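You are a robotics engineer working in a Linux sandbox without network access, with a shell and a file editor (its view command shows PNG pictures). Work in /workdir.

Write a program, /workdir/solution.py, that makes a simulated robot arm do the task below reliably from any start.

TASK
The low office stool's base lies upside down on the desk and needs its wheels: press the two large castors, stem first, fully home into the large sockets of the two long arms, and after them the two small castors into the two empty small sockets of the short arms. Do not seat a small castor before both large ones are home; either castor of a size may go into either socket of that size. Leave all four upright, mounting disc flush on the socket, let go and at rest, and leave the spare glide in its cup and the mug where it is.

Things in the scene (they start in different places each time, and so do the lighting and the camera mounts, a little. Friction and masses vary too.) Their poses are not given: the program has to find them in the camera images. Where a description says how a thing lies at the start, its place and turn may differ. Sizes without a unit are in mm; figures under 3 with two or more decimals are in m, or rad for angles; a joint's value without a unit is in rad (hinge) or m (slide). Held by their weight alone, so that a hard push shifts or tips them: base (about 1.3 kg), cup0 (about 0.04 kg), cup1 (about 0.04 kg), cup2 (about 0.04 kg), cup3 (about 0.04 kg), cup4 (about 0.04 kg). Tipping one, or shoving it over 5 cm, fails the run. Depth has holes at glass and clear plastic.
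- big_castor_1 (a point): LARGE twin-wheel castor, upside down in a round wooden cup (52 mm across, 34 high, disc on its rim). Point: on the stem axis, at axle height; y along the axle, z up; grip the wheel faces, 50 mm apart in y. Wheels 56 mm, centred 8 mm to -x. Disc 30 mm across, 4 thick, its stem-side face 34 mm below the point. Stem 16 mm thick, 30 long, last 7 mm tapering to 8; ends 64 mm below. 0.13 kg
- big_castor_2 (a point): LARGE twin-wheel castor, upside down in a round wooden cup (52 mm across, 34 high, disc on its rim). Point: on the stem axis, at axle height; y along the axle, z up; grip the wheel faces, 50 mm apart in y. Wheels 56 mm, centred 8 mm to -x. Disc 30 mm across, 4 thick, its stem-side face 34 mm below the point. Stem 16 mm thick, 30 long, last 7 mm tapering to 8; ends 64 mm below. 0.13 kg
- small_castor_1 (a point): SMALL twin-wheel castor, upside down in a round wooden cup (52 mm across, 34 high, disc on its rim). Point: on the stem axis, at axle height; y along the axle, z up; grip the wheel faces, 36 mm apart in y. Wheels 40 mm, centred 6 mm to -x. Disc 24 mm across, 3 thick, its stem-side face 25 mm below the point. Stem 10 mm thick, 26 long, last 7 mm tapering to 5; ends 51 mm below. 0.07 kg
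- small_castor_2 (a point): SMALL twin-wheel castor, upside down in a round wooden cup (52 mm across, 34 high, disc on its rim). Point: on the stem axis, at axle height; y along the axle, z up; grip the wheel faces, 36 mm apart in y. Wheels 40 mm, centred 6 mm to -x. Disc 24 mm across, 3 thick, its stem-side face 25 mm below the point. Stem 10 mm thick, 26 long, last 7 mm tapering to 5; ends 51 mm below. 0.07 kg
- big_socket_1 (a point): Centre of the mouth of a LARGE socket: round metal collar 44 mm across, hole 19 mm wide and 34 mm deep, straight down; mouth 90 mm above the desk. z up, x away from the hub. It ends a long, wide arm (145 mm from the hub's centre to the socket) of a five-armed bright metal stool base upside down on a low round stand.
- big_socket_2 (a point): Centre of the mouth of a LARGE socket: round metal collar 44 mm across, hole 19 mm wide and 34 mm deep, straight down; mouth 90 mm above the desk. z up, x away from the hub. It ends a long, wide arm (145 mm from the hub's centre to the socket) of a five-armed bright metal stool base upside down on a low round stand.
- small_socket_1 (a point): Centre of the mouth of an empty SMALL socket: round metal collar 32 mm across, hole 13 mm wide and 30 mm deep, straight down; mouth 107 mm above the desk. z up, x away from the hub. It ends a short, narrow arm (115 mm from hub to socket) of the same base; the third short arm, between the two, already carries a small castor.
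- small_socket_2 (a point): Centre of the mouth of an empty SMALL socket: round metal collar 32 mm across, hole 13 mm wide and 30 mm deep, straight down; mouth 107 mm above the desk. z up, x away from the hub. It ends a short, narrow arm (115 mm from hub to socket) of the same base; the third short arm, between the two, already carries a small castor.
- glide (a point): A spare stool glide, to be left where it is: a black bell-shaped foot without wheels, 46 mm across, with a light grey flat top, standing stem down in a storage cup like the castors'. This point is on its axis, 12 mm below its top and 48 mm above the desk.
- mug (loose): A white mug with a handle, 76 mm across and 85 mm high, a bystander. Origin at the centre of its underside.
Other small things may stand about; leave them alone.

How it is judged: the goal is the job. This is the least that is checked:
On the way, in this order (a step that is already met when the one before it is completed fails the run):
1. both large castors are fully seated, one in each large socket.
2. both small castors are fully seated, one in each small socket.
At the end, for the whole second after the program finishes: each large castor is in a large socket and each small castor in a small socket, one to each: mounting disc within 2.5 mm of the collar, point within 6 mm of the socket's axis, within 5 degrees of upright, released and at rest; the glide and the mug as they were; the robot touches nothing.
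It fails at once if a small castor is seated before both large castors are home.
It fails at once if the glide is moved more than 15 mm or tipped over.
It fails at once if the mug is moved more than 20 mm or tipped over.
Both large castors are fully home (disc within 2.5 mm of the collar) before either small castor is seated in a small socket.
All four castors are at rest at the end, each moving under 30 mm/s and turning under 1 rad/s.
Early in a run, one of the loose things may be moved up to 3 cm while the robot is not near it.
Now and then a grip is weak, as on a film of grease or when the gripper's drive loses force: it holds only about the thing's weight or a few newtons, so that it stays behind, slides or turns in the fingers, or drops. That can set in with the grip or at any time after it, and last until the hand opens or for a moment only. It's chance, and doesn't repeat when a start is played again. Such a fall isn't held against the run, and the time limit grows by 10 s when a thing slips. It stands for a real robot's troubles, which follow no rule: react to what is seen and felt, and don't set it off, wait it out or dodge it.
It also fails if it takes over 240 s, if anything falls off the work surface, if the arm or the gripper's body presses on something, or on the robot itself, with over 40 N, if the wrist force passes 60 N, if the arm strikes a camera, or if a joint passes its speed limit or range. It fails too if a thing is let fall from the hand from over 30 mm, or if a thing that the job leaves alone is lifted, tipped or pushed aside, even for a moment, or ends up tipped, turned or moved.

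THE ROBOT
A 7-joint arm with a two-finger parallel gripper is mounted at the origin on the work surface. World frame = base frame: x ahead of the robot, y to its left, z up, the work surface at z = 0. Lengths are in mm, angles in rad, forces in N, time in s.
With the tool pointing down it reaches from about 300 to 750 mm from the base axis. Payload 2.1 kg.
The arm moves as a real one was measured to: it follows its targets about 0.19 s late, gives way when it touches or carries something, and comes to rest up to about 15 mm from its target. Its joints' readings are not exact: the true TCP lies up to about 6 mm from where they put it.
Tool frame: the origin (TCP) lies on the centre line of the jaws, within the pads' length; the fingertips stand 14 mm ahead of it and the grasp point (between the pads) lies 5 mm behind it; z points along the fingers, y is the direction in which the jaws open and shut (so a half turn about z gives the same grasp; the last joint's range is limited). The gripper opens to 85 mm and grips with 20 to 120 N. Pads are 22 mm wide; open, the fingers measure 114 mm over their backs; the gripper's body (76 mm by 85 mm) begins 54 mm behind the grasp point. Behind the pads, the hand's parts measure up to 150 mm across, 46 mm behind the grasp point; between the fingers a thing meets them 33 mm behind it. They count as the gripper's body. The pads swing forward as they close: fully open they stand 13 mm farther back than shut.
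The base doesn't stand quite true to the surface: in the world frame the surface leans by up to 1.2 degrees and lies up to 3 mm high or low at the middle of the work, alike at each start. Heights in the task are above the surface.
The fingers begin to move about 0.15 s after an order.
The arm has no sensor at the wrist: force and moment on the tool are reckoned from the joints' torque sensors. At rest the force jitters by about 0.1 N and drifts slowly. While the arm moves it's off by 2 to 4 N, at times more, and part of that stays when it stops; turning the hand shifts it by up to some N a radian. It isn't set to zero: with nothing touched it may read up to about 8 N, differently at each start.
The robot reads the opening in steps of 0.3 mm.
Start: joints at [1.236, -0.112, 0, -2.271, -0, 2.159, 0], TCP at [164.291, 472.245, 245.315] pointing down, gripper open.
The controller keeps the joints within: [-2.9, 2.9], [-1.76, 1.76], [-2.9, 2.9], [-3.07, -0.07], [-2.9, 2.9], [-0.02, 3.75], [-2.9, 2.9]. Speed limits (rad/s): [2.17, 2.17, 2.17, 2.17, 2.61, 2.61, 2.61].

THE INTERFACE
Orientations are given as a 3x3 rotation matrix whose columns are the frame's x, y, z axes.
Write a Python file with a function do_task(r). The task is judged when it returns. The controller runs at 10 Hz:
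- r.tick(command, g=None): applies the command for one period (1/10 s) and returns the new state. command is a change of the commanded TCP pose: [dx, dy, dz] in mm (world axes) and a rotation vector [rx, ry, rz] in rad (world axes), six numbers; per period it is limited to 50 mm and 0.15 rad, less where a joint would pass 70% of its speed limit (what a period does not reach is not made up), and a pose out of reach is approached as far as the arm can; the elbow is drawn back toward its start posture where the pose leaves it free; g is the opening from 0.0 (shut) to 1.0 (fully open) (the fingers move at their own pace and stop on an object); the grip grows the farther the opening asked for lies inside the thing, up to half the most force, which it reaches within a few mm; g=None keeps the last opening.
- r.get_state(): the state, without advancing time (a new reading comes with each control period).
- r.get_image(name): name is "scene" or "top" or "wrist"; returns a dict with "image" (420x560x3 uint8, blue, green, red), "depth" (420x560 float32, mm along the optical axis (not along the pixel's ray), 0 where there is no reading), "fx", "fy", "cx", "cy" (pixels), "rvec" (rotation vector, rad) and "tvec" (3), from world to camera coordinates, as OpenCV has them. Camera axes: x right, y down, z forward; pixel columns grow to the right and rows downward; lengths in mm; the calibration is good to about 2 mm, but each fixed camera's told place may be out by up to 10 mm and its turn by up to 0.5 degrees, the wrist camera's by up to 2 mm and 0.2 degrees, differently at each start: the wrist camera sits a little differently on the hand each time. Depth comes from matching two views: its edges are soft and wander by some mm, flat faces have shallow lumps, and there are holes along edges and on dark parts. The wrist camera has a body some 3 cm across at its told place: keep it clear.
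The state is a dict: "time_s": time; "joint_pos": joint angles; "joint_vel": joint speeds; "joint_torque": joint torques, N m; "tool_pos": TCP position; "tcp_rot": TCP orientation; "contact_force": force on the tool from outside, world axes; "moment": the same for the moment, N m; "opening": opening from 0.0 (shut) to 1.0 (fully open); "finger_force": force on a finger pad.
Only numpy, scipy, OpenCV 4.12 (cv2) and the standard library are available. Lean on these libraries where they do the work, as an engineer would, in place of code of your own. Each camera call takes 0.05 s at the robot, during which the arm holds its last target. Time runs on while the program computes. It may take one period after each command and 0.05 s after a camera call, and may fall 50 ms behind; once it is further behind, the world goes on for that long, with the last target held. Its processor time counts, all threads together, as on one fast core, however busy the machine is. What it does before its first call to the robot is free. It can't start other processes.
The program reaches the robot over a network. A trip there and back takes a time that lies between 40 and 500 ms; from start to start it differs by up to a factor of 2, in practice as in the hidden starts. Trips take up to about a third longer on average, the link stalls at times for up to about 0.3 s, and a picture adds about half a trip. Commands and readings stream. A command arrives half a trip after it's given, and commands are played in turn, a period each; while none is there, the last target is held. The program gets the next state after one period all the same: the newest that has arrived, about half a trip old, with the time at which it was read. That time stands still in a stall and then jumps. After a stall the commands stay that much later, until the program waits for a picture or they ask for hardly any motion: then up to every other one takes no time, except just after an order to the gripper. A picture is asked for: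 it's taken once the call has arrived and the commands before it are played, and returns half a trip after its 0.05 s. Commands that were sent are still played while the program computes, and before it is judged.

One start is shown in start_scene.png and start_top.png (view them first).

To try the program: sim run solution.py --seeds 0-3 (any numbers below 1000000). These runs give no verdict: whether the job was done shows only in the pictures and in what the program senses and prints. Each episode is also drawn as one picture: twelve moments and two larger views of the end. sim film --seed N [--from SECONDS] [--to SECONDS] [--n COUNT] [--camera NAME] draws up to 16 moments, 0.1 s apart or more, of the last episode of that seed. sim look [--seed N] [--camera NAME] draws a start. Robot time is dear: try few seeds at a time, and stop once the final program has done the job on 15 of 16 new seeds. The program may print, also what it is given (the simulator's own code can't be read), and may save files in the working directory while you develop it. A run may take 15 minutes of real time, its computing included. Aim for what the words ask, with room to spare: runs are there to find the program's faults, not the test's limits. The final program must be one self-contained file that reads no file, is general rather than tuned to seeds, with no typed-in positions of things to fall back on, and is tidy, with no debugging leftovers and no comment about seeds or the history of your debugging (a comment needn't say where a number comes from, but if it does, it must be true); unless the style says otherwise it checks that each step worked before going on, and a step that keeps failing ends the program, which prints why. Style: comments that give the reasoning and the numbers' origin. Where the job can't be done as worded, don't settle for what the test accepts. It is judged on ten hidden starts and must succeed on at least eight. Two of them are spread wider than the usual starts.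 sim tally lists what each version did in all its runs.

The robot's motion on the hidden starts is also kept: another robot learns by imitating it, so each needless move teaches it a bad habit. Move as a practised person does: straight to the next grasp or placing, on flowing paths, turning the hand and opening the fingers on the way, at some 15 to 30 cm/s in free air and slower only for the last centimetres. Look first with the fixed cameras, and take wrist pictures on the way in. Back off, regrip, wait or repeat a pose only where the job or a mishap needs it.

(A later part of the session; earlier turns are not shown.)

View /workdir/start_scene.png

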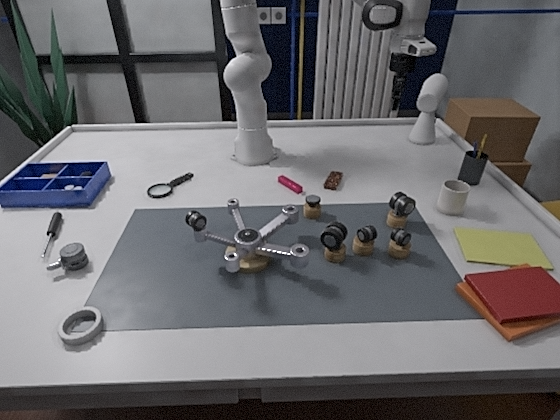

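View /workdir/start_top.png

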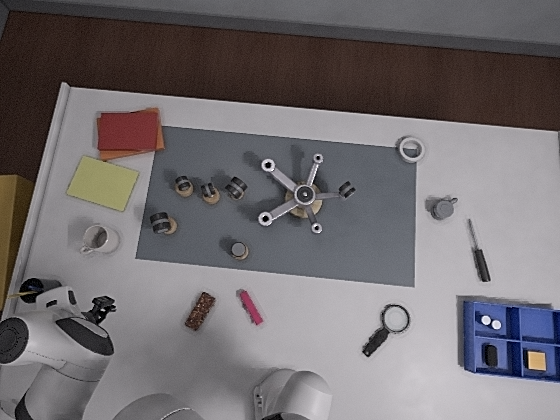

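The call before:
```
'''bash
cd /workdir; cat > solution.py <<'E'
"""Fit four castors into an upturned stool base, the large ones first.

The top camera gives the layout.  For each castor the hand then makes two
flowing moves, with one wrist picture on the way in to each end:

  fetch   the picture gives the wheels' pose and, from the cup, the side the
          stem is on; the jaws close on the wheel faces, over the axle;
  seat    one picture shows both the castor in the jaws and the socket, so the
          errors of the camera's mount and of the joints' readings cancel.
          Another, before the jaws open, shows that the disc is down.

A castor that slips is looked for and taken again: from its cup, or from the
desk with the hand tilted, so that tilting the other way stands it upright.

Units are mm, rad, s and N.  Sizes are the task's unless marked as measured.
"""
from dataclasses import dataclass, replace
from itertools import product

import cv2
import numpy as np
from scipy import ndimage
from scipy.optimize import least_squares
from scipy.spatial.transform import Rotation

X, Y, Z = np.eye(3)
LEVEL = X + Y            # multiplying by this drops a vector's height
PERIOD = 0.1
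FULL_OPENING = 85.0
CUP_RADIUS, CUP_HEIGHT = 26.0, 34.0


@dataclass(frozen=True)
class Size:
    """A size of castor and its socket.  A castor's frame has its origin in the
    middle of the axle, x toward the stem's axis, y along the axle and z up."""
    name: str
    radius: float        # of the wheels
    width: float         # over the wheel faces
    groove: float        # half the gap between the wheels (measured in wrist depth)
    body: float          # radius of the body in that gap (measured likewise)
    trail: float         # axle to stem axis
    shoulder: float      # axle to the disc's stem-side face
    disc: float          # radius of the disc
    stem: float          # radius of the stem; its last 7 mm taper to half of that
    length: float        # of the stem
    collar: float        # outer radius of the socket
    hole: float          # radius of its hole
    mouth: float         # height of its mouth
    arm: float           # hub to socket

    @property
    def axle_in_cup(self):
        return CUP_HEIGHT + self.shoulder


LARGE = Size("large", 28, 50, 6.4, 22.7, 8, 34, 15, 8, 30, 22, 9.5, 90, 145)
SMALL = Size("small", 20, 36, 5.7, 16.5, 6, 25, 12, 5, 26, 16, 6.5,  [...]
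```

    """The castor standing in its cup near the guess, from a wrist picture, or None.

    The cup is centred on the stem.  Of its two possible places, the wrong one is
    contradicted by bare desk seen through it and by bits of cup seen outside it."""
    castor, quality = find_upright(view, size, guess, size.axle_in_cup, 50)
    if quality < 0.85:
        return None
    desk = view.height < 4
    cup = view.points[view.near(castor.pos, CUP_RADIUS + size.trail + 4, 8, CUP_HEIGHT + 3)]

    def contradictions(rot):
        foot = view.at_height(castor.pos + size.trail * rot[:, 0], 0)
        rim = foot + ring(CUP_RADIUS - 2, 24)
        outline = view.project(np.r_[rim + 5 * view.up, rim + (CUP_HEIGHT - 2) * view.up])
        covered = np.zeros(desk.shape, np.uint8)
        cv2.fillConvexPoly(covered, cv2.convexHull(np.round(outline).astype(np.int32)), 1)
        return np.count_nonzero(desk & (covered > 0)) + np.count_nonzero(apart(cup, foot) > CUP_RADIUS + 2)

    return replace(castor, rot=min(castor.rot, castor.rot @ turn(np.pi * Z), key=contradictions))


def socket_offset(size, degrees):
    a = np.radians(degrees)
    return np.array([size.arm * np.cos(a), size.arm * np.sin(a), size.mouth])


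def find_base(view):
    """Pose of the base (the hub's foot; x toward the fitted castor) in the top
    picture, or None.  A template of points on the collars, the arms and the fitted
    castor is tried at each turn; a point scores if the depth there has its height."""
    template = [socket_offset(SMALL, 0) + (SMALL.shoulder + SMALL.radius - 4) * Z + ring(8, 8)]
    for size, degrees in SOCKET_BEARINGS:
        mouth = socket_offset(size, degrees)
        template.append(mouth + ring((size.collar + size.hole) / 2 - 2, 8) - 2 * Z)
        # Hub and arms show at about 75 mm in the top camera's depth.
        template.append(np.outer([0.2, 0.4, 0.6], mouth * LEVEL) + 75 * Z)
    template = np.concatenate(template)
    height = np.nan_to_num(view.height).astype(np.float32)

    def best_of(feet, yaws):
        rots = np.array([upright(yaw, view.up) for yaw in yaws])
        points = feet[:, None, None] + (rots @ template.T).transpose(0, 2, 1)
        miss = np.nan_to_num(view.sample(height, points)) - template[:, 2]
        score = np.exp(-0.5 * (miss / 10) ** 2).mean(-1)
        i, j = np.unravel_index(np.argmax(score), score.shape)
        return score[i, j], feet[i], yaws[j]

    def around(point, step, count):
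        steps = step * np.arange(-count, count + 1)
        return np.array([view.at_height(point + [a, b, 0], 0) for a, b in product(steps, steps)])

    # The hub is one of the broadest patches at its height.
    breadth = ndimage.distance_transform_edt(ndimage.binary_closing((height > 55) & (height < 100)))
    peaks = (breadth == ndimage.maximum_filter(breadth, 9)) & view.valid & (breadth > 4)
    if not peaks.any():
        return None
    hubs = view.points[peaks][np.argsort(-breadth[peaks])[:25]]
    score, foot, yaw = best_of(np.concatenate([around(hub, 6, 1) for hub in hubs]),
                               np.radians(np.arange(0, 360, 4)))
    for step in (3, 1):
        score, foot, yaw = best_of(around(foot, step, 3), yaw + step * np.linspace(-0.025, 0.025, 7))
    return (foot, upright(yaw, view.up)) if score > 0.6 else None


def base_outline():
    """Points over the base and its fitted castor, in the base's frame.  The hub's
    radius and the arms' widths and heights are estimates from wrist pictures."""
    parts = [ring(38, 32) + 80 * Z]
    for size, degrees in SOCKET_BEARINGS + [(SMALL, 0)]:
        mouth = socket_offset(size, degrees)
        sideways = 0.7 * size.collar * unit(np.cross(Z, mouth))
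        spine = np.linspace(75 * Z, mouth - 10 * Z, 20)
        parts += [spine + sideways, spine - sideways, mouth + ring(size.collar, 16)]
    axle = socket_offset(SMALL, 0) + SMALL.shoulder * Z
    return np.concatenate(parts + [axle + ring(31, 24), axle + ring(21, 16) + SMALL.radius * Z])


def off_base(view, foot, rot):
    """Mask of the pixels in the top picture that show something other than the base."""
    mask = view.valid & (view.height > 6) & (view.height < 170)
    p = (view.points[mask] - foot) @ rot
    free = np.hypot(p[:, 0], p[:, 1]) > 60
    for size, degrees in SOCKET_BEARINGS + [(SMALL, 0)]:
        spoke = socket_offset(size, degrees) * LEVEL
        along = np.clip(p @ spoke / (spoke @ spoke), 0, 1)
        free &= apart(p - np.outer(along, spoke), (0, 0)) > (size.collar + 10 if degrees else 40)
    mask[mask] = free
    return mask


def find_castors(view, mask):
    """The castors standing in cups, from the top camera: dark blobs of a castor's
    height, area and shape.  The glide is 19 mm lower and the mug is white."""
    mask = mask & (view.height > 52) & (view.height < 115)
    desk_grey = np.median(view.grey[np.abs(view.height) < 5])
    labels, _ = ndimage.label(ndimage.binary_closing(mask) & ~(view.height <= 52))
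    found = []
    for label in np.flatnonzero(np.bincount(labels.ravel())[1:] > 40) + 1:
        blob = (labels == label) & mask
        top = np.percentile(view.height[blob], 92) + 2       # smoothing takes 2 mm off the crown
        size = min(LARGE, SMALL, key=lambda s: abs(s.axle_in_cup + s.radius - top))
        crown = blob & (view.height > top - 14)
        centre, error = view.points[crown].mean(0), abs(size.axle_in_cup + size.radius - top)
        if error > 8 or norm(centre[:2]) > 820 or np.median(view.grey[crown]) > 0.62 * desk_grey:
            continue
        castor, quality = find_upright(view, size, centre, size.axle_in_cup, 20, noise=2.5)
        area = blob.sum() * view.pixel_size(centre) ** 2 / (0.8 * 2 * size.radius * size.width)
        if castor:
            beyond_reach = max(norm(centre[:2]) - 730, 0)
            found.append((quality - 0.3 * abs(np.log(area)) - error / 60 - beyond_reach / 200, castor))
    found.sort(key=lambda f: -f[0])
    return [c for size in (LARGE, SMALL) for c in [c for _, c in found if c.size is size][:2]]


def find_socket(view, size, guess):
    """Centre of a socket's mouth near the guess, from a wrist picture, or None.

    The picture is redrawn as seen from straight above at the mouth's height.
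    The flat collar is found in depth, then the dark hole in it in grey, since
    depth edges wander by a millimetre or two and grey ones do not."""
    reach = 55           # the base may have been moved 30 mm and the top camera be out by 20

    def sheet(centre, half, step):
        a, b = np.meshgrid(*[np.arange(-half, half + step / 2, step)] * 2)
        return centre + np.dstack([a, b, 0 * a]) @ upright(0, view.up).T, np.hypot(a, b)

    def match(layer, radii, inner, outer):
        """At each place: the layer's mean over a ring less that over the disc inside."""
        disc, band = radii < inner, (radii > outer[0]) & (radii < outer[1])
        return cv2.filter2D(layer.astype(np.float32), -1, band / band.sum() - disc / disc.sum())

    grid, radii = sheet(view.at_height(guess, size.mouth), reach + size.collar, 1.0)
    flat = np.abs(view.sample(view.height, grid) - size.mouth + 1) < 3.5
    score = match(flat, sheet(guess, size.collar, 1.0)[1], size.hole - 1, (size.hole + 2, size.collar))
    score[radii > reach] = 0
    if score.max() < 0.45:
        return None
    rough = grid.reshape(-1, 3)[np.argmax(score)]
    collar = view.height[view.near(rough, size.collar, size.mouth - 5, size.mouth + 4)]
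    if len(collar) < 50:
        return None

    # The dark part begins under the mouth's chamfer, which looks about 2 mm deep.
    grid, radii = sheet(view.at_height(rough, np.median(collar) - 2), size.collar, 0.25)
    grey = view.sample(view.grey, grid)
    metal = np.nanmedian(grey[(radii > size.hole + 3) & (radii < size.collar - 1)])
    grey = np.nan_to_num(grey, nan=metal)
    # Clipping takes out glints on the chamfer and shading inside the hole.
    grey = np.clip(grey, np.percentile(grey[radii < size.hole], 60), metal)
    score = match(grey, sheet(guess, size.hole + 3, 0.25)[1], size.hole, (size.hole, size.hole + 3))
    score[radii > 4] = 0
    # Seen from well aside the hole's wall is lit and shows no dark spot; depth then has to do.
    centre = grid.reshape(-1, 3)[np.argmax(score)] if score.max() > 0.1 * metal else rough
    return view.at_height(centre, np.median(collar))


def low_lumps(view, size):
    """Places of things, not of wood, that are as high as this castor when it lies."""
    low, high = size.width - 8, 2 * size.radius + 14
    band = ndimage.binary_closing((view.height > low) & (view.height < high) & ~view.wooden)
    pixel = view.pixel_size(view.at_height(view.pos, low))
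    # Eroding by 5 mm removes the flanks and smeared edges of taller things.
    labels, count = ndimage.label(ndimage.distance_transform_edt(band) > max(5 / pixel, 1.9))
    labels[~view.valid] = 0
    areas = np.bincount(labels.ravel(), minlength=count + 1) * pixel ** 2
    lumps = []
    for label in np.flatnonzero(areas[1:] > 60) + 1:
        points = view.points[labels == label]
        lumps.append(points[points[:, 2] > np.percentile(points[:, 2], 90) - 6].mean(0))
    return lumps


def find_lying(view, size, lump):
    """Full pose of a fallen castor at a lump in a wrist picture, or None.  The wheels
    fix the centre and the axle; the stem is then sought all around the axle."""
    top = lump @ view.up - view.level
    points = view.points[view.near(lump, size.radius + 12, top - 1.2 * size.radius, top + 12) & ~view.wooden]
    if len(points) < 200:
        return None
    on_treads = [upright(yaw, view.up) for yaw in np.arange(4) * np.pi / 4]
    on_face = upright(0, view.up) @ turn(np.pi / 2 * X)
    starts = [Castor(size, lump - (size.radius - 3) * view.up, rot, False) for rot in on_treads + [on_face]]
    wheels, quality = fit_wheels(thin(points, 500), starts, np.eye(3))
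    if quality < 0.75:
        return None
    points = view.points[view.near(wheels.pos, size.shoulder + size.length + 8, 3, top + 40) & ~view.wooden]
    gap = wheel_distance((points - wheels.pos) @ wheels.rot, size)
    on_wheels, rest = thin(points[np.abs(gap) < 2], 400), points[gap > 3]

    def on_stem(c):
        return rest[np.abs(stem_distance((rest - c.pos) @ c.rot, size)) < 2]

    fits = []
    for flip in (0, np.pi):
        start = max((replace(wheels, rot=wheels.rot @ turn(flip * Z) @ turn(a * Y))
                     for a in np.radians(np.arange(0, 360, 4))), key=lambda c: len(on_stem(c)))
        fits.append(fit_castor(np.r_[on_wheels, thin(on_stem(start), 300)], castor_distance,
                               start, np.eye(3))[0])
    castor = max(fits, key=lambda c: len(on_stem(c)))
    seen = len(on_stem(castor)) * view.pixel_size(castor.pos) ** 2
    return castor if seen > 0.3 * 2 * size.stem * size.length else None


# ------------------------------------------------------------ arm and hand

# The links as (a, d, sine of the twist) in modified DH form.  They are a Franka
# Panda's, and with this tool length they reproduce the robot's own TCP readings.
LINKS = [(0, 333, 0), (0, 0, -1), (0, 316, 1), (82.5, 0, 1), (-82.5, 384, -1), (0, 0, 1), (88, 0, 1)]
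TOOL_LENGTH = 266.4
JOINT_LIMITS = np.array([[-2.9, -1.76, -2.9, -3.07, -2.9, -0.02, -2.9],
                         [2.9, 1.76, 2.9, -0.07, 2.9, 3.75, 2.9]])


def kinematics(joints):
    """TCP position, orientation and Jacobian (in m and rad)."""
    pos, rot, origins, axes = np.zeros(3), np.eye(3), [], []
    for (a, d, twist), joint in zip(LINKS, joints):
        c, s, flat = np.cos(joint), np.sin(joint), 1 - abs(twist)
        pos = pos + a * rot[:, 0]
        rot = rot @ np.array([[c, -s, 0], [flat * s, flat * c, -twist], [twist * s, twist * c, flat]])
        pos = pos + d * rot[:, 2]
        origins.append(pos)
        axes.append(rot[:, 2])
    pos = pos + TOOL_LENGTH * rot[:, 2]
    return pos, rot, np.vstack([np.cross(axes, pos - np.array(origins)).T / 1000, np.transpose(axes)])


def reach(joints, pos, rot):
    """The joints after a straight move to a pose, or None if it comes near a joint's
    limit or the edge of the reach.  As the controller does, this takes the least
    joint motion and draws the elbow (joint 3) back toward zero."""
    start_pos, start_rot, _ = kinematics(joints)
    swing = turn_between(start_rot, rot)
    for share in np.r_[np.linspace(0, 1, 13)[1:], 1, 1]:
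        p, r, jacobian = kinematics(joints)
        pull = -0.2 * joints[2] * np.eye(7)[2]
        error = np.r_[(start_pos + share * (pos - start_pos) - p) / 1000,
                      turn_between(r, turn(share * swing) @ start_rot)] - jacobian @ pull
        joints = joints + pull + jacobian.T @ np.linalg.solve(jacobian @ jacobian.T + 1e-4 * np.eye(6), error)
        if np.any(joints < JOINT_LIMITS[0]) or np.any(joints > JOINT_LIMITS[1]):
            return None
    room = np.min([joints - JOINT_LIMITS[0], JOINT_LIMITS[1] - joints])
    stretched = joints[3] > -0.65        # the elbow is straight at about -0.47
    return joints if room > 0.2 and not stretched and norm(kinematics(joints)[0] - pos) < 3 else None


def hand_boxes(opening):
    """Centres and half sizes of boxes round the +y half of the hand, in the tool's
    frame.  The sizes across the jaws are the task's; the others are rounded up."""
    jaw = opening / 2
    boxes = np.array([[0, jaw + 7.3, -6, 12, 7.3, 18],           # finger
                      [0, jaw + 13, -32, 18, 13, 10],            # its links
                      [0, 0, -58, 20, 63 + opening / 7, 20],     # knuckles
                      [0, 0, -110, 38, 43, 51],                  # body
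                      [-71, 0, -135, 22, 33, 25],                # camera
                      [0, 0, -250, 65, 65, 95]])                 # wrist
    return boxes[:, :3], boxes[:, 3:]


def hand_corners(rot, opening):
    """Corners of those boxes relative to the TCP, in world axes; the fingers' come first."""
    centres, halves = hand_boxes(opening)
    corners = centres[:, None] + halves[:, None] * np.array(list(product((-1, 1), repeat=3)))
    return np.concatenate([corners, corners * [1, -1, 1]], axis=1) @ rot.T


def clearance(points, pos, rot, opening):
    """Least gap between the hand and the points as it comes straight down to a pose."""
    points = points[apart(points, pos) < 300]
    p = np.concatenate([points - pos - rise * Z for rise in (0, 20, 40)]) @ rot
    p[:, 1] = np.abs(p[:, 1])
    centres, halves = hand_boxes(opening)
    outside = np.abs(p[:, None] - centres) - halves
    gaps = np.linalg.norm(np.maximum(outside, 0), axis=-1) + np.minimum(outside.max(-1), 0)
    return float(gaps.min(initial=50))


FAST = 280.0             # in free air
ACCELERATION = 550.0
TURN_RATE = 1.15         # under the controller's 1.5 rad/s and joint 7's 1.8
# Friction in the joints bends a vertical move.  In recorded moves the hand sank 4 to 6 mm
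# nearer the robot than its target, and rose up to 3 mm farther out.
SINKING_OFFSET, RISING_OFFSET = -4.5, 2.0


def line(a, b):
    return np.linspace(a, b, max(2, int(norm(b - a)) + 1))


def curve(a, leave, arrive, b):
    """Cubic Bezier from a to b; leave and arrive are its handles at either end."""
    t = np.linspace(0, 1, 120)[:, None]
    return ((1 - t) ** 3 * a + 3 * (1 - t) ** 2 * t * (a + leave)
            + 3 * (1 - t) * t ** 2 * (b + arrive) + t ** 3 * b)


def smooth(u):
    u = np.clip(u, 0, 1)
    return u * u * (3 - 2 * u)


class Arm:
    """Streams a planned pose, less the arm's estimated offset from its targets.

    That offset is the reading less the target sent one lag earlier; comparing
    with the old target keeps the loop stable despite the network's delay.  It is
    kept in axes that turn with the arm (outward, sideways, up)."""

    def __init__(self, robot):
        self.robot = robot
        self.state = robot.get_state()
        self.pos, self.rot = self.state["tool_pos"].copy(), self.state["tcp_rot"].copy()
        self.velocity = np.zeros(3)
        self.command = self.pos, self.rot
        self.offset, self.twist = SINKING_OFFSET * X, np.zeros(3)
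        self.point = np.zeros(3)     # the point of the tool frame that is kept on course
        self.free = True             # no estimating while something holds the hand off course
        self.rising, self.sunk = 1.0, 0.0
        self.lag = 0.55              # the arm's 0.19 s and a network trip; refined in fast moves
        self.clock = self.state["time_s"]
        self.sent = [(self.clock - 10, self.pos, self.rot, 0.0)]

    @property
    def opening(self):
        return self.state["opening"] * FULL_OPENING

    @property
    def force(self):
        return self.state["contact_force"]

    @property
    def hand(self):
        return self.state["tool_pos"], self.state["tcp_rot"]

    def _target_at(self, time):
        i = np.clip(np.searchsorted([s[0] for s in self.sent], time), 1, len(self.sent) - 1)
        (_, p0, r0, sunk), (t1, p1, r1, _) = self.sent[i - 1], self.sent[i]
        u = np.clip(1 - (t1 - time) / PERIOD, 0, 1)
        return p0 + u * (p1 - p0), turn(u * turn_between(r0, r1)) @ r0, sunk

    def _estimate(self):
        time = self.state["time_s"] - self.lag
        (p0, r0, _), (p, r, sunk), (p1, r1, _) = (self._target_at(time + dt) for dt in (-0.15, 0, 0.15))
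        velocity, spin = (p1 - p0) / 0.3, norm(turn_between(r0, r1)) / 0.3
        (pos, rot), axes, speed = self.hand, upright(bearing(p), Z), norm(velocity)
        error = pos + rot @ self.point - p - turn(self.twist) @ r @ self.point - axes @ self.offset
        if speed > 120:
            self.lag = np.clip(self.lag - 0.15 * (error @ velocity) / speed ** 2, 0.2, 1.0)
        # Along a moving axis an error of timing looks like an offset, so it counts less.
        weight = np.ones(3) / (1 + (norm(velocity[:2]) / 20) ** 2 + (spin / 0.15) ** 2)
        weight[2] /= 1 + (velocity[2] / 8) ** 2
        # Outward and upward offsets repeat only once the joints slide as in a descent,
        # unless they are so large that the controller must have cut a command short.
        if sunk < 12 and not (speed < 10 and norm(error) > 15):
            weight *= Y
        self.offset = self.offset + 0.3 * weight * (error @ axes)
        # A degree or two of turn is friction, and chasing it only makes the wrist hunt.
        twist = turn_between(r, rot) - self.twist
        if spin < 0.05 and speed < 70 and norm(twist) > 0.045:
            self.twist = self.twist + 0.2 * twist

    def step(self, pos=None, rot=None, opening=None):
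        """One control period toward a pose (by default the same again); opening in mm."""
        move = np.zeros(3) if pos is None else pos - self.pos
        self.pos, self.rot, self.velocity = self.pos + move, self.rot if rot is None else rot, move / PERIOD
        self.rising = np.clip(self.rising + move[2] / 15, 0, 1)
        self.sunk = 0.0 if norm(move[:2]) > 4 or move[2] > 0.1 else self.sunk - move[2]
        axes = upright(bearing(self.pos), Z)
        pos, rot = self.pos - axes @ self.offset, turn(-self.twist) @ self.rot
        lead = self.rising * (SINKING_OFFSET - RISING_OFFSET) * axes[:, 0]
        (last_pos, last_rot), self.command = self.command, (pos + lead, rot)
        before = self.state["time_s"]
        self.state = self.robot.tick(np.r_[pos + lead - last_pos, turn_between(last_rot, rot)],
                                     None if opening is None else opening / FULL_OPENING)
        self.clock = max(self.clock + PERIOD, self.state["time_s"] - 0.02)
        self.sent = self.sent[-25:] + [(self.clock, pos, rot, self.sunk)]
        if self.free and self.state["time_s"] > before:
            self._estimate()

    def wait(self, done, seconds):
        """Hold the pose until done() or the time is up; says which."""
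        for _ in range(round(seconds / PERIOD)):
            if done():
                return True
            self.step()
        return done()

    def look(self, camera="wrist"):
        view = View(self.robot.get_image(camera))
        self.state, self.velocity = self.robot.get_state(), np.zeros(3)
        self.clock = max(self.clock, self.state["time_s"])
        return view

    def follow(self, legs, rot=None, turning=0, opening=None, stop=None, end_speed=10.0):
        """Run through legs of (points, top speed) as one move, turning to rot and
        setting the fingers in the leg numbered turning.  False if stop() ended it."""
        points = np.concatenate([self.pos[None]] + [p for p, _ in legs])
        limit = np.concatenate([[max(norm(self.velocity), 25.0)]] + [np.full(len(p), v) for p, v in legs])
        limit[-1] = end_speed
        first, last = np.cumsum([0] + [len(p) for p, _ in legs])[turning:turning + 2]
        gaps = np.linalg.norm(np.diff(points, axis=0), axis=1) + 1e-6
        distance = np.r_[0, np.cumsum(gaps)]
        # Slow down in bends, judged over 8 mm either way, and ramp between the limits.
        behind, ahead = (np.column_stack([np.interp(distance + d, distance, a) for a in points.T]) for d in (-8, 8))
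        bend = np.linalg.norm(ahead + behind - 2 * points, axis=1) / 8 ** 2
        inner = (distance > 8) & (distance < distance[-1] - 8)
        limit[inner] = np.minimum(limit, np.sqrt(1.5 * ACCELERATION / (bend + 1e-6)))[inner]
        speed = np.sqrt((limit ** 2 + 2 * ACCELERATION * np.abs(distance[:, None] - distance)).min(1))
        spans = 2 * gaps / (speed[1:] + speed[:-1])
        # A smooth turn peaks at 1.5 times its mean rate.  Tilting moves the whole arm,
        # so it counts double.  The leg is stretched to allow for that.
        start_rot = self.rot
        swing = np.zeros(3) if rot is None else turn_between(start_rot, rot)
        spans[first:last] *= max(1, 1.5 * norm(swing * [2, 2, 1]) / TURN_RATE / spans[first:last].sum())
        times = np.r_[0, np.cumsum(spans)]
        for t in np.linspace(0, times[-1], max(1, round(times[-1] / PERIOD)) + 1)[1:]:
            share = smooth((t - times[first]) / (times[last] - times[first]))
            self.step(np.array([np.interp(t, times, a) for a in points.T]),
                      turn(share * swing) @ start_rot, opening if t >= times[first] else None)
            if stop and stop():
                while norm(self.velocity) > 120:
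                    self.step(self.pos + 0.6 * PERIOD * self.velocity)
                return False
        return True


class Floor:
    """The lowest safe height of the TCP over each place, for moves in free air."""
    CELL, CORNER, SHAPE = 5.0, np.array([-200.0, -900.0]), (240, 360)

    def __init__(self, points, hang, tilted=False):
        """hang is how far the fingers or their load reach below the TCP."""
        top = np.zeros(self.SHAPE, np.float32)
        np.maximum.at(top, self._cells(points), points[:, 2])
        # (radius, reach below the TCP) of the stem, the wheels and fingers, and the knuckles.
        # The radii allow 30 mm for the top camera's error and for things that are moved.
        # A tilted hand has its camera and body well out to one side.
        layers = [(90, hang), (190, 5)] if tilted else [(45, hang), (80, min(hang, 30)), (105, -40)]
        self.height = np.zeros_like(top)
        for radius, depth in layers:
            disc = cv2.getStructuringElement(cv2.MORPH_ELLIPSE, (2 * int(radius / self.CELL) + 1,) * 2)
            self.height = np.maximum(self.height, cv2.dilate(top, disc) + depth + 15)

    def _cells(self, points):
        cells = np.clip((points[..., :2] - self.CORNER) // self.CELL, 0, np.subtract(self.SHAPE, 1))
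        return tuple(np.moveaxis(cells.astype(int), -1, 0))

    def raised(self, point):
        return point + max(self.height[self._cells(point)] - point[2], 0) * Z

    def arc(self, start, end):
        """The shortest of a family of smooth paths that leave upward and stay clear."""
        def cost(path):
            # The start is beside things by intent, so the first 30 mm are eased in.
            low = np.max((self.height[self._cells(path)] - path[:, 2]) * smooth(apart(path, start) / 30))
            return np.linalg.norm(np.diff(path, axis=0), axis=1).sum() + 20 * max(low, 0)

        back, least = 0.15 * (start - end) * LEVEL, min(40, norm(end - start) / 3)
        return min((curve(start, (least + rise) * Z, (least / 2 + fall) * Z + back, end)
                    for rise in range(0, 260, 20) for fall in (0, 25, 50, 80, 120)), key=cost)


# ----------------------------------------------------------------- the job

FIRM = 30.0              # pad force of a sound grip: half the 60 N that it gives
STEEPEST = np.radians(48)    # hand's tilt at a socket that keeps the camera over the collars
ATTEMPTS = 6


def is_tilted(rot):
    return angle(rot[:, 2], -Z) > 0.3


class Job:
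    def __init__(self, robot):
        self.arm = arm = Arm(robot)
        self.survey = arm.look("top")
        self.base = find_base(self.survey)
        if not self.base:
            raise Failure("the stool's base is not in the top picture")
        others = off_base(self.survey, *self.base)
        self.waiting = find_castors(self.survey, others)
        if len(self.waiting) < 4:
            raise Failure("only %d of the four castors are in the top picture" % len(self.waiting))
        self.bystanders = self.survey.points[others & self.survey.solid]
        for castor in self.waiting:
            p = self.bystanders
            self.bystanders = p[(apart(p, castor.pos) > castor.size.radius + 22) | (p[:, 2] < castor.pos[2] - 22)]
        self.sockets = [Socket(size, None, self.survey.up) for size, _ in SOCKET_BEARINGS]
        self.place_base(*self.base)
        self.seated = []
        self.shift = None        # from the top camera's world to the wrist camera's
        # With the arm at rest, a wrist picture tells where the camera sits on the hand.
        view, (pos, rot) = arm.look(), arm.hand
        self.mount = (view.pos - pos) @ rot, rot.T @ view.rot

    def run(self):
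        empty = list(self.sockets)
        for size in (LARGE, LARGE, SMALL, SMALL):
            # Clearing the castor nearest the base first, into the socket farthest from it,
            # keeps seated castors out of the way of what follows.
            castor = min((c for c in self.waiting if c.size is size), key=lambda c: apart(c.pos, self.base[0]))
            socket = max((s for s in empty if s.size is size), key=lambda s: apart(s.pos, castor.pos))
            self.waiting.remove(castor)
            empty.remove(socket)
            self.fit(castor, socket)
            print("%5.1f s: a %s castor is home" % (self.arm.clock, size.name))
        self.arm.follow([(line(self.arm.pos, self.arm.pos + 70 * Z), 200)])

    def fit(self, castor, socket):
        for _ in range(ATTEMPTS):
            try:
                if not castor.in_cup or not self.look_at_cup(castor):
                    if self.search(castor, socket):
                        return
                self.pick(castor)
                self.seat(castor, socket)
                return
            except Mishap as why:
                print("%5.1f s: %s" % (self.arm.clock, why))
                self.arm.free, self.arm.point = True, np.zeros(3)
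        raise Failure("a %s castor is not seated after %d attempts" % (castor.size.name, ATTEMPTS))

    # ---- what is where

    def place_base(self, foot, rot):
        self.base = foot, rot
        for socket, (size, degrees) in zip(self.sockets, SOCKET_BEARINGS):
            socket.pos = foot + rot @ socket_offset(size, degrees)

    def clutter(self):
        """Points on everything but the castor being worked on."""
        foot, rot = self.base
        return np.concatenate([self.bystanders, foot + base_outline() @ rot.T]
                              + [c.outline() for c in self.waiting + self.seated])

    def hand_in(self, view):
        """The hand's pose when a wrist picture was taken."""
        rot = view.rot @ self.mount[1].T
        return view.pos - rot @ self.mount[0], rot

    def travel(self, target, rot, hang=14, lift=35, opening=None, stop=None):
        """Straight up by lift, then in one arc to the target or as far above it as is safe."""
        arm, clutter = self.arm, self.clutter()
        floor = Floor(clutter, hang, is_tilted(arm.rot) or is_tilted(rot))
        # The hand may not turn until its links, 22 mm behind the TCP, are over its neighbours.
        beside = clutter[apart(clutter, arm.pos) < 85, 2].max(initial=0)
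        clear = arm.pos + max(lift, beside - 15 - arm.pos[2]) * Z
        if is_tilted(arm.rot):
            clear = floor.raised(clear)
        speed = FAST / 1.5 if is_tilted(arm.rot) or is_tilted(rot) else FAST
        return arm.follow([(line(arm.pos, clear), 140), (floor.arc(clear, floor.raised(target)), speed)],
                          rot, turning=1, opening=opening, stop=stop, end_speed=30)

    def hover(self, target, rot, opening):
        """Take the empty hand to a place and take a wrist picture there."""
        self.travel(target, rot, lift=35 if self.arm.pos[2] < 170 else 0, opening=opening)
        self.view = self.arm.look()

    # ---- fetching

    def plan_grasp(self, castor, clutter, desk=None):
        """The grasp that needs the least turning and leaves room round the hand.

        The wheel faces are preferred, as the pads square the castor to them.  The
        treads serve if the hand must stand crosswise or the castor lies on a face.
        A fallen castor (desk is then the view that shows it) is best taken with the
        hand leaning toward its stem; failing that it is taken to be laid down better."""
        size, arm, options = castor.size, self.arm, []
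        up = desk.up if desk else castor.rot[:, 2]
        pitches = np.radians([0, 15, -15, 30, -30] + ([40, -40, 50, -50] if desk else []))
        for axis, sign, pitch, margin in product((1, 0), (1, -1), pitches, (16, 11)):
            y = sign * castor.rot[:, axis]
            if abs(y @ up) > 0.5:
                continue
            z = turn(pitch * y) @ unit(y * (y @ up) - up)
            rot = np.column_stack([np.cross(y, z), y, z])
            # The pads span the axle and the palm, 38 mm behind the TCP, clears the wheels by 7.
            along = abs(z @ castor.rot[:, 1])
            pos = castor.pos - z * max(3, size.radius * np.sqrt(1 - along ** 2) + size.width / 2 * along - 31)
            across = size.width if axis == 1 else 2 * size.radius
            cost = norm(turn_between(arm.rot, rot)) + 2 * (axis == 0) + 0.8 * (margin < 16)
            if desk:
                heights = (pos + hand_corners(rot, across + margin)) @ up - desk.level
                pos = pos + max(5 - heights[0].min(), 0) * up
                if heights[0].min() < -3 or heights[1:].min() < 8:
                    continue
                slant = angle(z, -castor.rot[:, 2])
                hidden = rot[:, 0] @ castor.rot[:, 2] < 0        # stem turned away from the camera
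                cost = 0.3 * cost + (10 + abs(pitch) if slant > STEEPEST else 3 * max(slant, 0.5) + 2 * hidden)
            else:
                cost += 6 * abs(pitch)
            options.append((cost, Grasp(pos, rot, across, across + margin)))
        tight = []
        for _, grasp in sorted(options, key=lambda o: o[0]):
            gap = clearance(clutter, grasp.pos, grasp.rot, grasp.opening)
            if gap > -6 and reach(arm.state["joint_pos"], grasp.pos, grasp.rot) is not None:
                if gap > 4:
                    return grasp
                tight.append((gap, grasp))
        if not tight:
            raise Failure("the hand has no room to take a %s castor" % size.name)
        return max(tight, key=lambda t: t[0])[1]

    def look_at_cup(self, castor):
        """Go over the castor's cup and plan the grasp; False if it does not stand there."""
        size = castor.size
        grasp = self.plan_grasp(castor, self.clutter())
        rot = align(grasp.rot[:, 2], -castor.rot[:, 2]) @ grasp.rot
        for rise in (55, 110):       # from higher up if the fingers hid it
            self.hover(castor.pos + (size.radius + rise) * Z, rot, grasp.opening)
            seen = find_in_cup(self.view, size, castor.pos)
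            if seen:
                break
        else:
            castor.in_cup = False
            return False
        if self.shift is None:
            self.shift = seen.pos - castor.pos
            self.bystanders = self.bystanders + self.shift
            self.place_base(self.base[0] + self.shift, self.base[1])
            for other in self.waiting:
                other.pos = other.pos + self.shift
        castor.pos, castor.rot = seen.pos, seen.rot
        self.grasp = self.plan_grasp(castor, self.clutter())
        return True

    def pick(self, castor):
        """Come down on the planned grasp and close; self.held is then the castor in the hand's frame."""
        arm, grasp, size = self.arm, self.grasp, castor.size
        # The hand is in line and turned before the fingertips pass the top of the wheels.
        above = grasp.pos + np.clip(arm.pos[2] - grasp.pos[2] - 35, size.radius + 20, None) * Z
        near, fall = grasp.pos + 15 * Z, max(arm.pos[2] - above[2], 15) / 3
        rest = arm.force.copy()
        if not arm.follow([(curve(arm.pos, -fall * Z + 0.2 * (above - arm.pos) * LEVEL, fall * Z, above), 150),
                           (line(above, near), 110), (line(near, grasp.pos), 70)], grasp.rot,
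                          opening=grasp.opening, stop=lambda: arm.force[2] - rest[2] > 12):
            raise Mishap("the fingers met something on the way down")
        if arm.hand[1][:, 2] @ grasp.rot[:, 2] < 0.995 or not castor.in_cup:
            arm.wait(lambda: norm(arm.hand[0] - grasp.pos) < 3, 1.5)
        else:
            arm.step()       # the fingers start 0.15 s late, which covers most of the arm's lag
        arm.free = False
        arm.step(opening=grasp.across - 10)
        self.update_layout()
        firm = arm.wait(lambda: arm.state["finger_force"] > FIRM, 1.5)
        if not firm or abs(arm.opening - grasp.across) > 3.5:
            self.release()
            raise Mishap("no firm grip on the castor")
        pos, rot = arm.hand
        held = castor.moved(-pos @ rot, rot.T)
        # The pads centre the castor, and set its axle along or across the jaws.
        axle = held.rot[:, 1]
        square = np.sign(axle[1]) * Y if grasp.across == size.width else unit(axle * (X + Z))
        self.held = replace(held, pos=held.pos * (X + Z), rot=align(axle, square) @ held.rot)
        arm.free = True

    def update_layout(self):
        """While the jaws close, refresh what is known of the things still to be visited."""
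        if not self.seated:      # the base may have been moved since the first picture
            base = find_base(self.arm.look("top"))
            if base and apart(base[0], self.base[0]) < 60:
                self.place_base(base[0] + self.shift, base[1])
        for other in self.waiting:
            self.arm.step()
            seen, quality = find_upright(self.view, other.size, other.pos, other.size.axle_in_cup, 40)
            if quality > 0.95:
                other.pos, other.rot = seen.pos, seen.rot

    def release(self):
        arm = self.arm
        arm.step(opening=self.grasp.opening)
        if not arm.wait(lambda: arm.opening > self.grasp.across + 2, 3.0):
            raise Failure("the gripper does not open")
        arm.free, arm.point = True, np.zeros(3)

    # ---- carrying and seating

    def lost(self):
        """The jaws are set 10 mm inside the castor, so they close further without it."""
        return self.arm.opening < self.grasp.across - 5

    def mark_lost(self, castor):
        pos = self.held.moved(*self.arm.hand).pos
        castor.in_cup = castor.in_cup and apart(pos, castor.pos) < 20
        if not castor.in_cup:
            castor.pos = pos
        raise Mishap("the castor slipped out of the fingers")

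    def carry(self, castor, target, rot):
        """Lift the castor and take it to a place, watching the grip.  A grip that goes
        slack before the castor has left its place is given up and taken afresh."""
        arm, start, lift = self.arm, self.arm.pos, castor.size.length + 8
        hang = max(-(self.held.outline() @ r.T)[:, 2].min() for r in (arm.rot, rot))

        def slack():
            at_start = norm(start - self.grasp.pos) < 1 and norm(arm.pos - start) < lift - 10
            return at_start and arm.state["finger_force"] < FIRM

        if self.travel(target, rot, hang, lift, stop=lambda: self.lost() or slack()):
            return
        if self.lost():
            self.mark_lost(castor)
        arm.follow([(line(arm.pos, start), 80)])
        arm.step()
        self.release()
        raise Mishap("the grip went slack")

    def see_held(self, view):
        """Measure the castor in the jaws; returns how far it is from where it was thought to be."""
        held, size = self.held, self.held.size
        pos, rot = self.hand_in(view)
        p = (view.points[view.solid & (view.points[..., 2] > pos[2] - 70)] - pos) @ rot
        p = p[(np.abs(p[:, 1] - held.pos[1]) < self.grasp.across / 2 - 3) & (p[:, 2] > -32)]
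        p = p[castor_distance((p - held.pos) @ held.rot, size) < 22]
        # Only a stem that points toward the camera shows how the castor is turned.
        stem_shows = (held.tip - held.pos) @ X < -0.4 * (size.shoulder + size.length)
        axes = np.linalg.svd([Y, held.rot[:, 1]])[2][:1 if self.grasp.across == size.width else 2]
        if len(p) < 500:
            return None
        self.held, quality = fit_castor(thin(p, 900), castor_distance, held, axes if stem_shows else ())
        return norm(self.held.pos - held.pos) if quality > 0.6 else None

    def hand_over(self, socket, height, rot):
        """TCP place that puts the stem's tip on the socket's axis at this height."""
        return socket.pos + height * socket.up - rot @ self.held.tip

    def plan_seat(self, socket):
        """Hand orientation that stands the castor upright over the socket with the least turning."""
        arm, clutter = self.arm, self.clutter()
        stood = align(arm.rot @ self.held.rot[:, 2], socket.up) @ arm.rot
        for yaw in sorted(np.radians(np.arange(-165, 181, 15)), key=abs):
            rot = turn(yaw * socket.up) @ stood
            pos = self.hand_over(socket, -socket.size.length, rot)
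            joints = reach(arm.state["joint_pos"], pos + 100 * Z, rot)
            if (joints is not None and abs(joints[6]) < 2.5 and reach(joints, pos, rot) is not None
                    and clearance(clutter, pos, rot, self.grasp.opening) > 8):
                return rot
        return None

    def viewpoint(self, socket, rot):
        """The nearest place over the socket from which the castor does not hide its collar."""
        def rows(points):    # of the picture, which grow toward the jaws; points in the hand's frame
            local = (points - self.mount[0]) @ self.mount[1]
            return local[:, 1] / local[:, 2]

        size, forward = socket.size, unit(np.cross(rot[:, 1], -Z))
        for offset in range(0, 200, 5):
            pos = self.hand_over(socket, 2.8 * size.length, rot) + offset * forward
            if rows((socket.pos + ring(size.collar + 4, 12) - pos) @ rot).max() < rows(self.held.outline()).min():
                break
        return pos

    def seat(self, castor, socket):
        arm, size = self.arm, castor.size
        rot = self.plan_seat(socket) if angle(self.held.rot[:, 2], -Z) < STEEPEST + 0.06 else None
        if rot is None:
            self.lay_down(castor)
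            raise Mishap("the castor could not be seated as it lay and was laid down afresh")
        arm.point, extra, slid = self.held.tip, 0, False
        for miss in range(3):
            self.carry(castor, self.viewpoint(socket, rot) + extra, rot)
            view = arm.look()
            moved = None if self.lost() else self.see_held(view)
            if moved is None:
                self.mark_lost(castor)
            # The grasp is known to about 3 mm.  Having slid further it may also have turned.
            slid |= moved > 5
            mouth = find_socket(view, size, socket.pos)
            if mouth is None:
                extra = extra + 40 * unit(np.cross(rot[:, 1], -Z)) + 20 * Z
                continue
            self.place_base(self.base[0] + mouth - socket.pos, self.base[1])
            socket.up = view.up
            rot = align(rot @ self.held.rot[:, 2], socket.up) @ rot
            if self.insert(castor, socket, rot):
                self.seated.append(self.held.moved(*arm.hand))
                self.release()
                return
            print("%5.1f s: the stem did not go in" % arm.clock)
            arm.free = True
            if slid or miss:
                break
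        # The wheels hide the stem, so the way to learn where it points is to lay it down.
        self.lay_down(castor)
        raise Mishap("the castor would not go in and was laid down to be taken afresh")

    def insert(self, castor, socket, rot):
        """Lower the stem into the socket; True once a picture shows the disc on the collar."""
        arm, size = self.arm, socket.size
        arm.point = self.held.tip

        def tip(hand):       # height over the mouth and distance from the axis
            offset = self.held.moved(*hand).tip - socket.pos
            return offset @ socket.up, norm(np.cross(offset, socket.up))

        def in_line():       # the taper finds the hole from this far off; the chamfer is spare
            height, aside = tip(arm.hand)
            return self.lost() or height < 40 and aside < size.hole - size.stem / 2 - 1

        # A steady, straight descent lets the offset settle before the tip reaches the mouth.
        above, close = self.hand_over(socket, 48, rot), self.hand_over(socket, 5, rot)
        fall = (arm.pos[2] - above[2]) / 3
        arm.follow([(curve(arm.pos, 0.4 * (above - arm.pos) * LEVEL - fall * Z / 2, fall * Z, above), 120),
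                    (line(above, close), 55)], rot, stop=self.lost, end_speed=40)
        arm.wait(in_line, 2.5)
        arm.free, rest = False, arm.force[2]

        def stopped():       # the readings wander by up to 4 N in motion
            return self.lost() or arm.force[2] - rest > 5

        # The arm gives about 2 mm per N, so aiming a few mm too deep presses with a few N:
        # enough to seat the castor and well short of tipping the base.
        for depth in (size.length + 3, size.length + 8):
            if not self.lost():
                arm.follow([(line(arm.pos, self.hand_over(socket, -depth, rot)), 40)], stop=stopped)
                arm.wait(stopped, 0.3)
            view = arm.look()
            if self.lost() or self.see_held(view) is None:
                self.mark_lost(castor)
            height, aside = tip(self.hand_in(view))
            if height < 1.2 - size.length and aside < 7:
                return True
            if height > -8:
                break
        return False

    # ---- fallen castors

    def lay_down(self, castor):
        """Put the castor on a free patch of desk, its stem pointing across the arm's
        line: that is where the hand has the most room to lean toward it."""
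        arm, held, clutter = self.arm, self.held, self.clutter()
        lean = max(np.radians(55) - angle(arm.rot @ held.rot[:, 2], Z), 0)
        leaning = arm.rot @ turn(-lean * Y)
        heading = bearing(-leaning @ held.rot[:, 2])
        spots = [r * np.array([np.cos(a), np.sin(a), 0])
                 for r in range(420, 621, 25) for a in np.arange(-0.7, 0.71, 0.05)]
        options = []
        for spot, side in product(spots, (1, -1)):
            rot = turn((bearing(spot) + side * np.pi / 2 - heading) * Z) @ leaning
            crowding = max(110 - apart(clutter, spot).min(), 0)
            options.append((apart(spot, arm.pos) + 60 * norm(turn_between(arm.rot, rot)) + 20 * crowding, spot, rot))
        for _, spot, rot in sorted(options, key=lambda o: o[0])[:150]:
            pos = self.view.at_height(spot, -(held.outline() @ rot.T)[:, 2].min())
            if (clearance(clutter, pos, rot, FULL_OPENING) > 20
                    and reach(arm.state["joint_pos"], pos, rot) is not None):
                break
        else:
            raise Failure("there is no free place to lay a castor down")
        arm.point = np.zeros(3)
        self.carry(castor, pos + 60 * Z, rot)
        arm.follow([(line(arm.pos, pos + 20 * Z), 110)], end_speed=35)
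        arm.free, rest = False, arm.force[2]
        # If the stem has turned, it touches the desk somewhat sooner or later than planned.
        arm.follow([(line(arm.pos, pos - (10 if lean else 2) * Z), 35)], stop=lambda: arm.force[2] - rest > 5)
        arm.wait(lambda: arm.force[2] - rest > 5, 0.4)
        self.release()
        castor.in_cup, castor.pos = False, held.moved(pos, rot).pos

    def new_lumps(self, view, size, shift):
        """Lumps that were not there, at that height, in the first top picture."""
        before = ndimage.maximum_filter(np.nan_to_num(self.survey.height), 5)
        lumps = [p for p in low_lumps(view, size) if 250 < norm(p[:2]) < 850]
        return [p for p in lumps if not
                abs(self.survey.sample(before, (p - shift)[None])[0] - 3 - p @ view.up + view.level) < 8]

    def places_to_search(self, castor, socket):
        """Where a lost castor may be: first as the top camera sees it, then where it
        was lost, then as the top camera sees it once the arm is out of the way."""
        def seen_from_top():
            lumps = [p + self.shift for p in self.new_lumps(self.arm.look("top"), castor.size, 0)]
            return sorted(lumps, key=lambda p: apart(p, castor.pos))[:3]

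        if self.arm.pos[2] < 170:
            yield castor.pos
        else:
            self.arm.wait(lambda: False, 0.5)        # a bouncing castor needs a moment to settle
            yield from seen_from_top()[:1]
            yield castor.pos
        # The top camera looks outward over the arm, so drawing in and to one side clears its view.
        aside = np.array([260, -np.copysign(330, castor.pos[1]), 280])
        self.travel(aside, self.hand_down(aside))
        yield from seen_from_top()

    def hand_down(self, pos):
        """An orientation for looking straight down at a place, with little turning."""
        down = align(self.arm.rot[:, 2], -Z) @ self.arm.rot
        for yaw in sorted(np.radians(np.arange(-150, 181, 30)), key=abs):
            if reach(self.arm.state["joint_pos"], pos, turn(yaw * Z) @ down) is not None:
                return turn(yaw * Z) @ down
        return down

    def search(self, castor, socket):
        """Find a lost castor and plan its grasp; True if it has dropped home by itself."""
        size = castor.size
        if self.shift is None:
            raise Failure("no castor stands where the top camera showed one")
        for place in self.places_to_search(castor, socket):
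            # From 200 mm up, and a little past it, the fingers hide nothing around it.
            target = place * LEVEL * min(1, 720 / norm(place[:2])) + 200 * Z
            rot = self.hand_down(target)
            self.hover(target + 30 * rot[:, 0], rot, FULL_OPENING)
            view = self.view
            home, quality = find_upright(view, size, socket.pos, size.mouth + size.shoulder, size.trail + 12)
            if quality > 0.85 and (home.pos - socket.pos) @ socket.up < size.shoulder + 2:
                self.seated.append(home)
                return True
            for lump in sorted(self.new_lumps(view, size, self.shift), key=lambda p: apart(p, place))[:4]:
                seen = find_lying(view, size, lump)
                if seen:
                    castor.pos, castor.rot = seen.pos, seen.rot
                    # Close by, this picture is truer than the first survey.
                    fresh, old = thin(view.points[view.near(seen.pos, 220, 7, 160)], 5000), self.clutter()
                    fresh = fresh[castor_distance((fresh - seen.pos) @ seen.rot, size) > 9]
                    old = old[(apart(old, seen.pos) > 80) | (old[:, 2] > 70)]
                    self.grasp = self.plan_grasp(castor, np.r_[fresh, old], view)
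                    return False
        raise Failure("a %s castor has fallen and cannot be found" % size.name)


def do_task(r):
    try:
        Job(r).run()
    except Failure as why:
        print("Stopped:", why)
E
cat > rec.py <<'E'

import pickle as _pk, traceback as _tb, sys as _sys
np.set_printoptions(precision=1, suppress=True, linewidth=200)
_J=[]; _T=[]
def _wrap(cls,name,f):
    o=getattr(cls,name)
    def g(self,*a,**k):
        r=o(self,*a,**k); f(self,r,*a,**k); return r
    setattr(cls,name,g)
def _p(j,*a): print('   %.1f'%j.arm.clock,*a)
_wrap(Job,'__init__',lambda s,r,*a:_J.append(s))
_wrap(Job,'see_held',lambda s,r,*a:_p(s,'held',s.held.pos,'tip',s.held.tip,'moved',r and round(r,1)))
_wrap(Job,'pick',lambda s,r,*a:_p(s,'grip',s.held.pos,s.grasp.across,s.grasp.opening,'tilt %.0f'%np.degrees(angle(s.grasp.rot[:,2],-Z)),'slant %.0f'%np.degrees(angle(s.held.rot[:,2],-Z))))
_pb=Job.place_base
def _pb2(s,foot,rot):
    d=foot-s.base[0]
    if norm(d)>4: _p(s,'base moved',d)
    _pb(s,foot,rot)
Job.place_base=_pb2
_ins=Job.insert
def _ins2(s,castor,socket,rot):
    st=s.arm.step; tr=[]
    def step(*a,**k):
        st(*a,**k); o=s.held.moved(*s.arm.hand).tip-socket.pos; h=o@socket.up
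        tr.append(np.r_[(o-h*socket.up)@upright(bearing(socket.pos),Z)[:,:2],h,s.arm.force[2],norm(s.arm.velocity)<1 and s.arm.free])
    s.arm.step=step
    try: r=_ins(s,castor,socket,rot)
    finally: del s.arm.step
    tr=np.array(tr); at=lambda h:tr[np.argmax(tr[:,2]<h),:2]
    _p(s,'insert',r,'at30',at(30),'at15',at(15),'at0',at(0),'end',tr[-1,:3],'waits',int(tr[:,4].sum()),'lag %.2f'%s.arm.lag,'off',s.arm.offset)
    return r
Job.insert=_ins2
_do = do_task
class _Rec:
    def __init__(s, r): s.r=r; s.log=[]; s.ims=[]
    def get_state(s): return s.r.get_state()
    def tick(s, c, g=None):
        st=s.r.tick(c,g); s.log.append(dict(st,cmd=np.array(c),g=g)); return st
    def get_image(s, n):
        im=s.r.get_image(n); s.ims.append((n,im,len(s.log),s.r.get_state())); return im
def do_task(r):
    q=_Rec(r)
    try: _do(q)
    except Exception: _tb.print_exc(file=_sys.stdout)
    finally:
        tag='%d'%(abs(q.ims[0][1]['tvec'].ravel()[0])*1000)
        print('tag',tag); _pk.dump((q.log,q.ims),open('/workdir/data/run_%s.pkl'%tag,'wb'))
E
cat > t4.py <<'E'
from solution import *
import pickle,re,time
np.set_printoptions(precision=0,suppress=True,linewidth=200)
tags=re.findall(r'^    (\d+)$',open('cap2.txt').read(),re.M)
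D=[pickle.load(open(f'data/top/{t}.pkl','rb')) for t in tags]+[pickle.load(open(f'data/s{i}.pkl','rb'))['top'] for i in range(8)]
s0=pickle.load(open('data/s0.pkl','rb'))
class R:
    def get_state(s): return s0['s']
    def get_image(s,n): return d if n=='top' else s0['wrist']
for n,d in enumerate(D):
    t=time.time();j=Job(R());t=time.time()-t;o=[]
    for size in (LARGE,LARGE,SMALL,SMALL):
        c=min((c for c in j.waiting if c.size is size), key=lambda c: apart(c.pos, j.base[0]));j.waiting.remove(c)
        try:
            g=j.plan_grasp(c,j.clutter());o.append('r%d %s%d p%d gap%d'%(norm(c.pos[:2]),'F' if g.across==size.width else 'T',g.opening-g.across,np.degrees(angle(g.rot[:,2],-c.rot[:,2]))+.5,clearance(j.clutter(),g.pos,g.rot,g.opening)))
        except Failure: o.append('FAIL')
        s=j.sockets[len(j.seated)];j.seated.append(Castor(size,s.pos+size.shoulder*Z,np.eye(3)))
    print(n,'%.2f'%t,o)
E
OMP_NUM_THREADS=1 python3 t4.py
```

```text
0 0.34 ['r680 F16 p0 gap17', 'r588 F16 p0 gap15', 'r504 F16 p0 gap15', 'r671 F16 p0 gap13']
1 0.21 ['r508 F16 p0 gap16', 'r497 F16 p0 gap19', 'r711 F16 p0 gap13', 'r677 F16 p0 gap14']
2 0.19 ['r524 F16 p0 gap16', 'r667 F16 p0 gap18', 'r491 F16 p0 gap13', 'r668 F16 p0 gap14']
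3 0.26 ['r491 F16 p0 gap13', 'r625 F16 p0 gap18', 'r544 F16 p0 gap14', 'r456 F16 p0 gap14']
4 0.22 ['r413 F16 p0 gap20', 'r618 F16 p0 gap15', 'r690 F16 p0 gap13', 'r516 F16 p0 gap15']
5 0.22 ['r564 F16 p0 gap14', 'r687 F16 p0 gap14', 'r708 F16 p0 gap14', 'r545 F16 p0 gap14']
6 0.20 ['r549 F16 p0 gap14', 'r695 F16 p0 gap18', 'r706 F16 p0 gap15', 'r586 F16 p0 gap14']
7 0.25 ['r690 F16 p0 gap14', 'r698 F16 p0 gap17', 'r553 F16 p0 gap13', 'r523 F16 p0 gap16']
8 0.22 ['r679 F16 p0 gap16', 'r590 F16 p0 gap15', 'r418 F16 p0 gap12', 'r626 F16 p0 gap13']
9 0.25 ['r457 F16 p0 gap15', 'r662 F16 p0 gap15', 'r699 F16 p0 gap14', 'r570 F16 p0 gap15']
10 0.27 ['r505 F16 p0 gap18', 'r637 F16 p0 gap16', 'r486 F16 p0 gap14', 'r641 F16 p0 gap13']
11 0.25 ['r479 F16 p0 gap18', 'r506 F16 p0 gap16', 'r637 F16 p0 gap15', 'r626 F16 p0 gap16']
12 0.19 ['r709 F16 p0 gap15', 'r469 F16 p0 gap31', 'r599 F16 p0 gap13', 'r655 F16 p0 gap16']
13 0.27 ['r594 F16 p0 gap16', 'r703 F16 p0 gap18', 'r485 F16 p0 gap15', 'r691 F16 p0 gap17']
14 0.21 ['r482 F16 p0 gap18', 'r595 F16 p0 gap15', 'r692 F16 p0 gap16', 'r494 F16 p0 gap16']
15 0.23 ['r609 F16 p0 gap16', 'r715 F16 p0 gap15', 'r708 F16 p0 gap13', 'r621 F16 p0 gap14']
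16 0.26 ['r616 F16 p0 gap15', 'r463 F16 p0 gap18', 'r703 F16 p0 gap13', 'r519 F16 p0 gap14']
17 0.21 ['r606 F16 p0 gap15', 'r483 F16 p0 gap21', 'r668 F16 p0 gap6', 'r460 F16 p0 gap13']
18 0.22 ['r561 F16 p0 gap16', 'r672 F16 p0 gap14', 'r591 F16 p0 gap14', 'r555 F16 p0 gap14']
19 0.23 ['r545 F16 p0 gap20', 'r466 F16 p0 gap20', 'r434 T16 p0 gap5', 'r681 F16 p0 gap13']
20 0.24 ['r433 F16 p0 gap22', 'r695 F16 p0 gap18', 'r553 F16 p0 gap14', 'r514 F16 p0 gap13']
21 0.22 ['r702 F16 p0 gap15', 'r608 F16 p0 gap18', 'r677 T16 p0 gap7', 'r552 F16 p0 gap13']
22 0.20 ['r688 F16 p0 gap17', 'r659 F16 p0 gap17', 'r615 F16 p0 gap4', 'r485 T16 p0 gap15']
23 0.22 ['r587 F16 p0 gap18', 'r597 F16 p0 gap14', 'r658 F16 p0 gap14', 'r714 F16 p0 gap13']
24 0.26 ['r727 F16 p0 gap16', 'r615 F16 p0 gap15', 'r438 F16 p0 gap15', 'r670 F16 p0 gap12']
25 0.25 ['r707 F16 p0 gap14', 'r635 F16 p0 gap15', 'r579 F16 p0 gap15', 'r593 F16 p0 gap15']
26 0.22 ['r619 F16 p0 gap24', 'r710 F16 p0 gap17', 'r458 F16 p0 gap15', 'r687 F16 p0 gap13']
27 0.20 ['r529 F16 p0 gap13', 'r653 F16 p0 gap12', 'r726 F16 p0 gap17', 'r616 F16 p0 gap13']
28 0.22 ['r482 F16 p0 gap16', 'r714 F16 p0 gap14', 'r632 F16 p0 gap15', 'r474 F16 p0 gap14']
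29 0.27 ['r672 F16 p0 gap14', 'r695 F16 p0 gap14', 'r451 F16 p0 gap16', 'r446 F16 p0 gap15']
30 0.24 ['r587 F16 p0 gap15', 'r556 F16 p0 gap14', 'r468 F16 p0 gap13', 'r586 F16 p0 gap18']
31 0.21 ['r597 F16 p0 gap20', 'r694 F16 p0 gap16', 'r659 F16 p0 gap14', 'r440 F16 p0 gap13']
32 0.22 ['r723 F16 p0 gap12', 'r679 F16 p0 gap17', 'r558 F16 p0 gap14', 'r633 F16 p0 gap14']
33 0.22 ['r670 F16 p0 gap17', 'r440 F16 p0 gap20', 'r616 F16 p0 gap15', 'r620 F16 p0 gap14']
34 0.24 ['r666 F16 p0 gap15', 'r662 F16 p0 gap16', 'r557 F16 p0 gap15', 'r479 F16 p0 gap14']
35 0.21 ['r701 F16 p0 gap19', 'r450 F16 p0 gap25', 'r661 F16 p0 gap15', 'r628 F16 p0 gap15']
36 0.24 ['r516 F16 p0 gap16', 'r610 F16 p0 gap14', 'r492 F16 p0 gap16', 'r611 F16 p0 gap13']
37 0.24 ['r550 F11 p15 gap4', 'r628 F16 p0 gap15', 'r704 F16 p0 gap13', 'r640 F16 p0 gap14']
38 0.22 ['r472 F16 p0 gap19', 'r623 F16 p0 gap21', 'r644 F16 p0 gap15', 'r644 F16 p0 gap14']
39 0.24 ['r652 F16 p0 gap16', 'r458 F16 p0 gap23', 'r699 F16 p0 gap13', 'r566 F16 p0 gap13']
```

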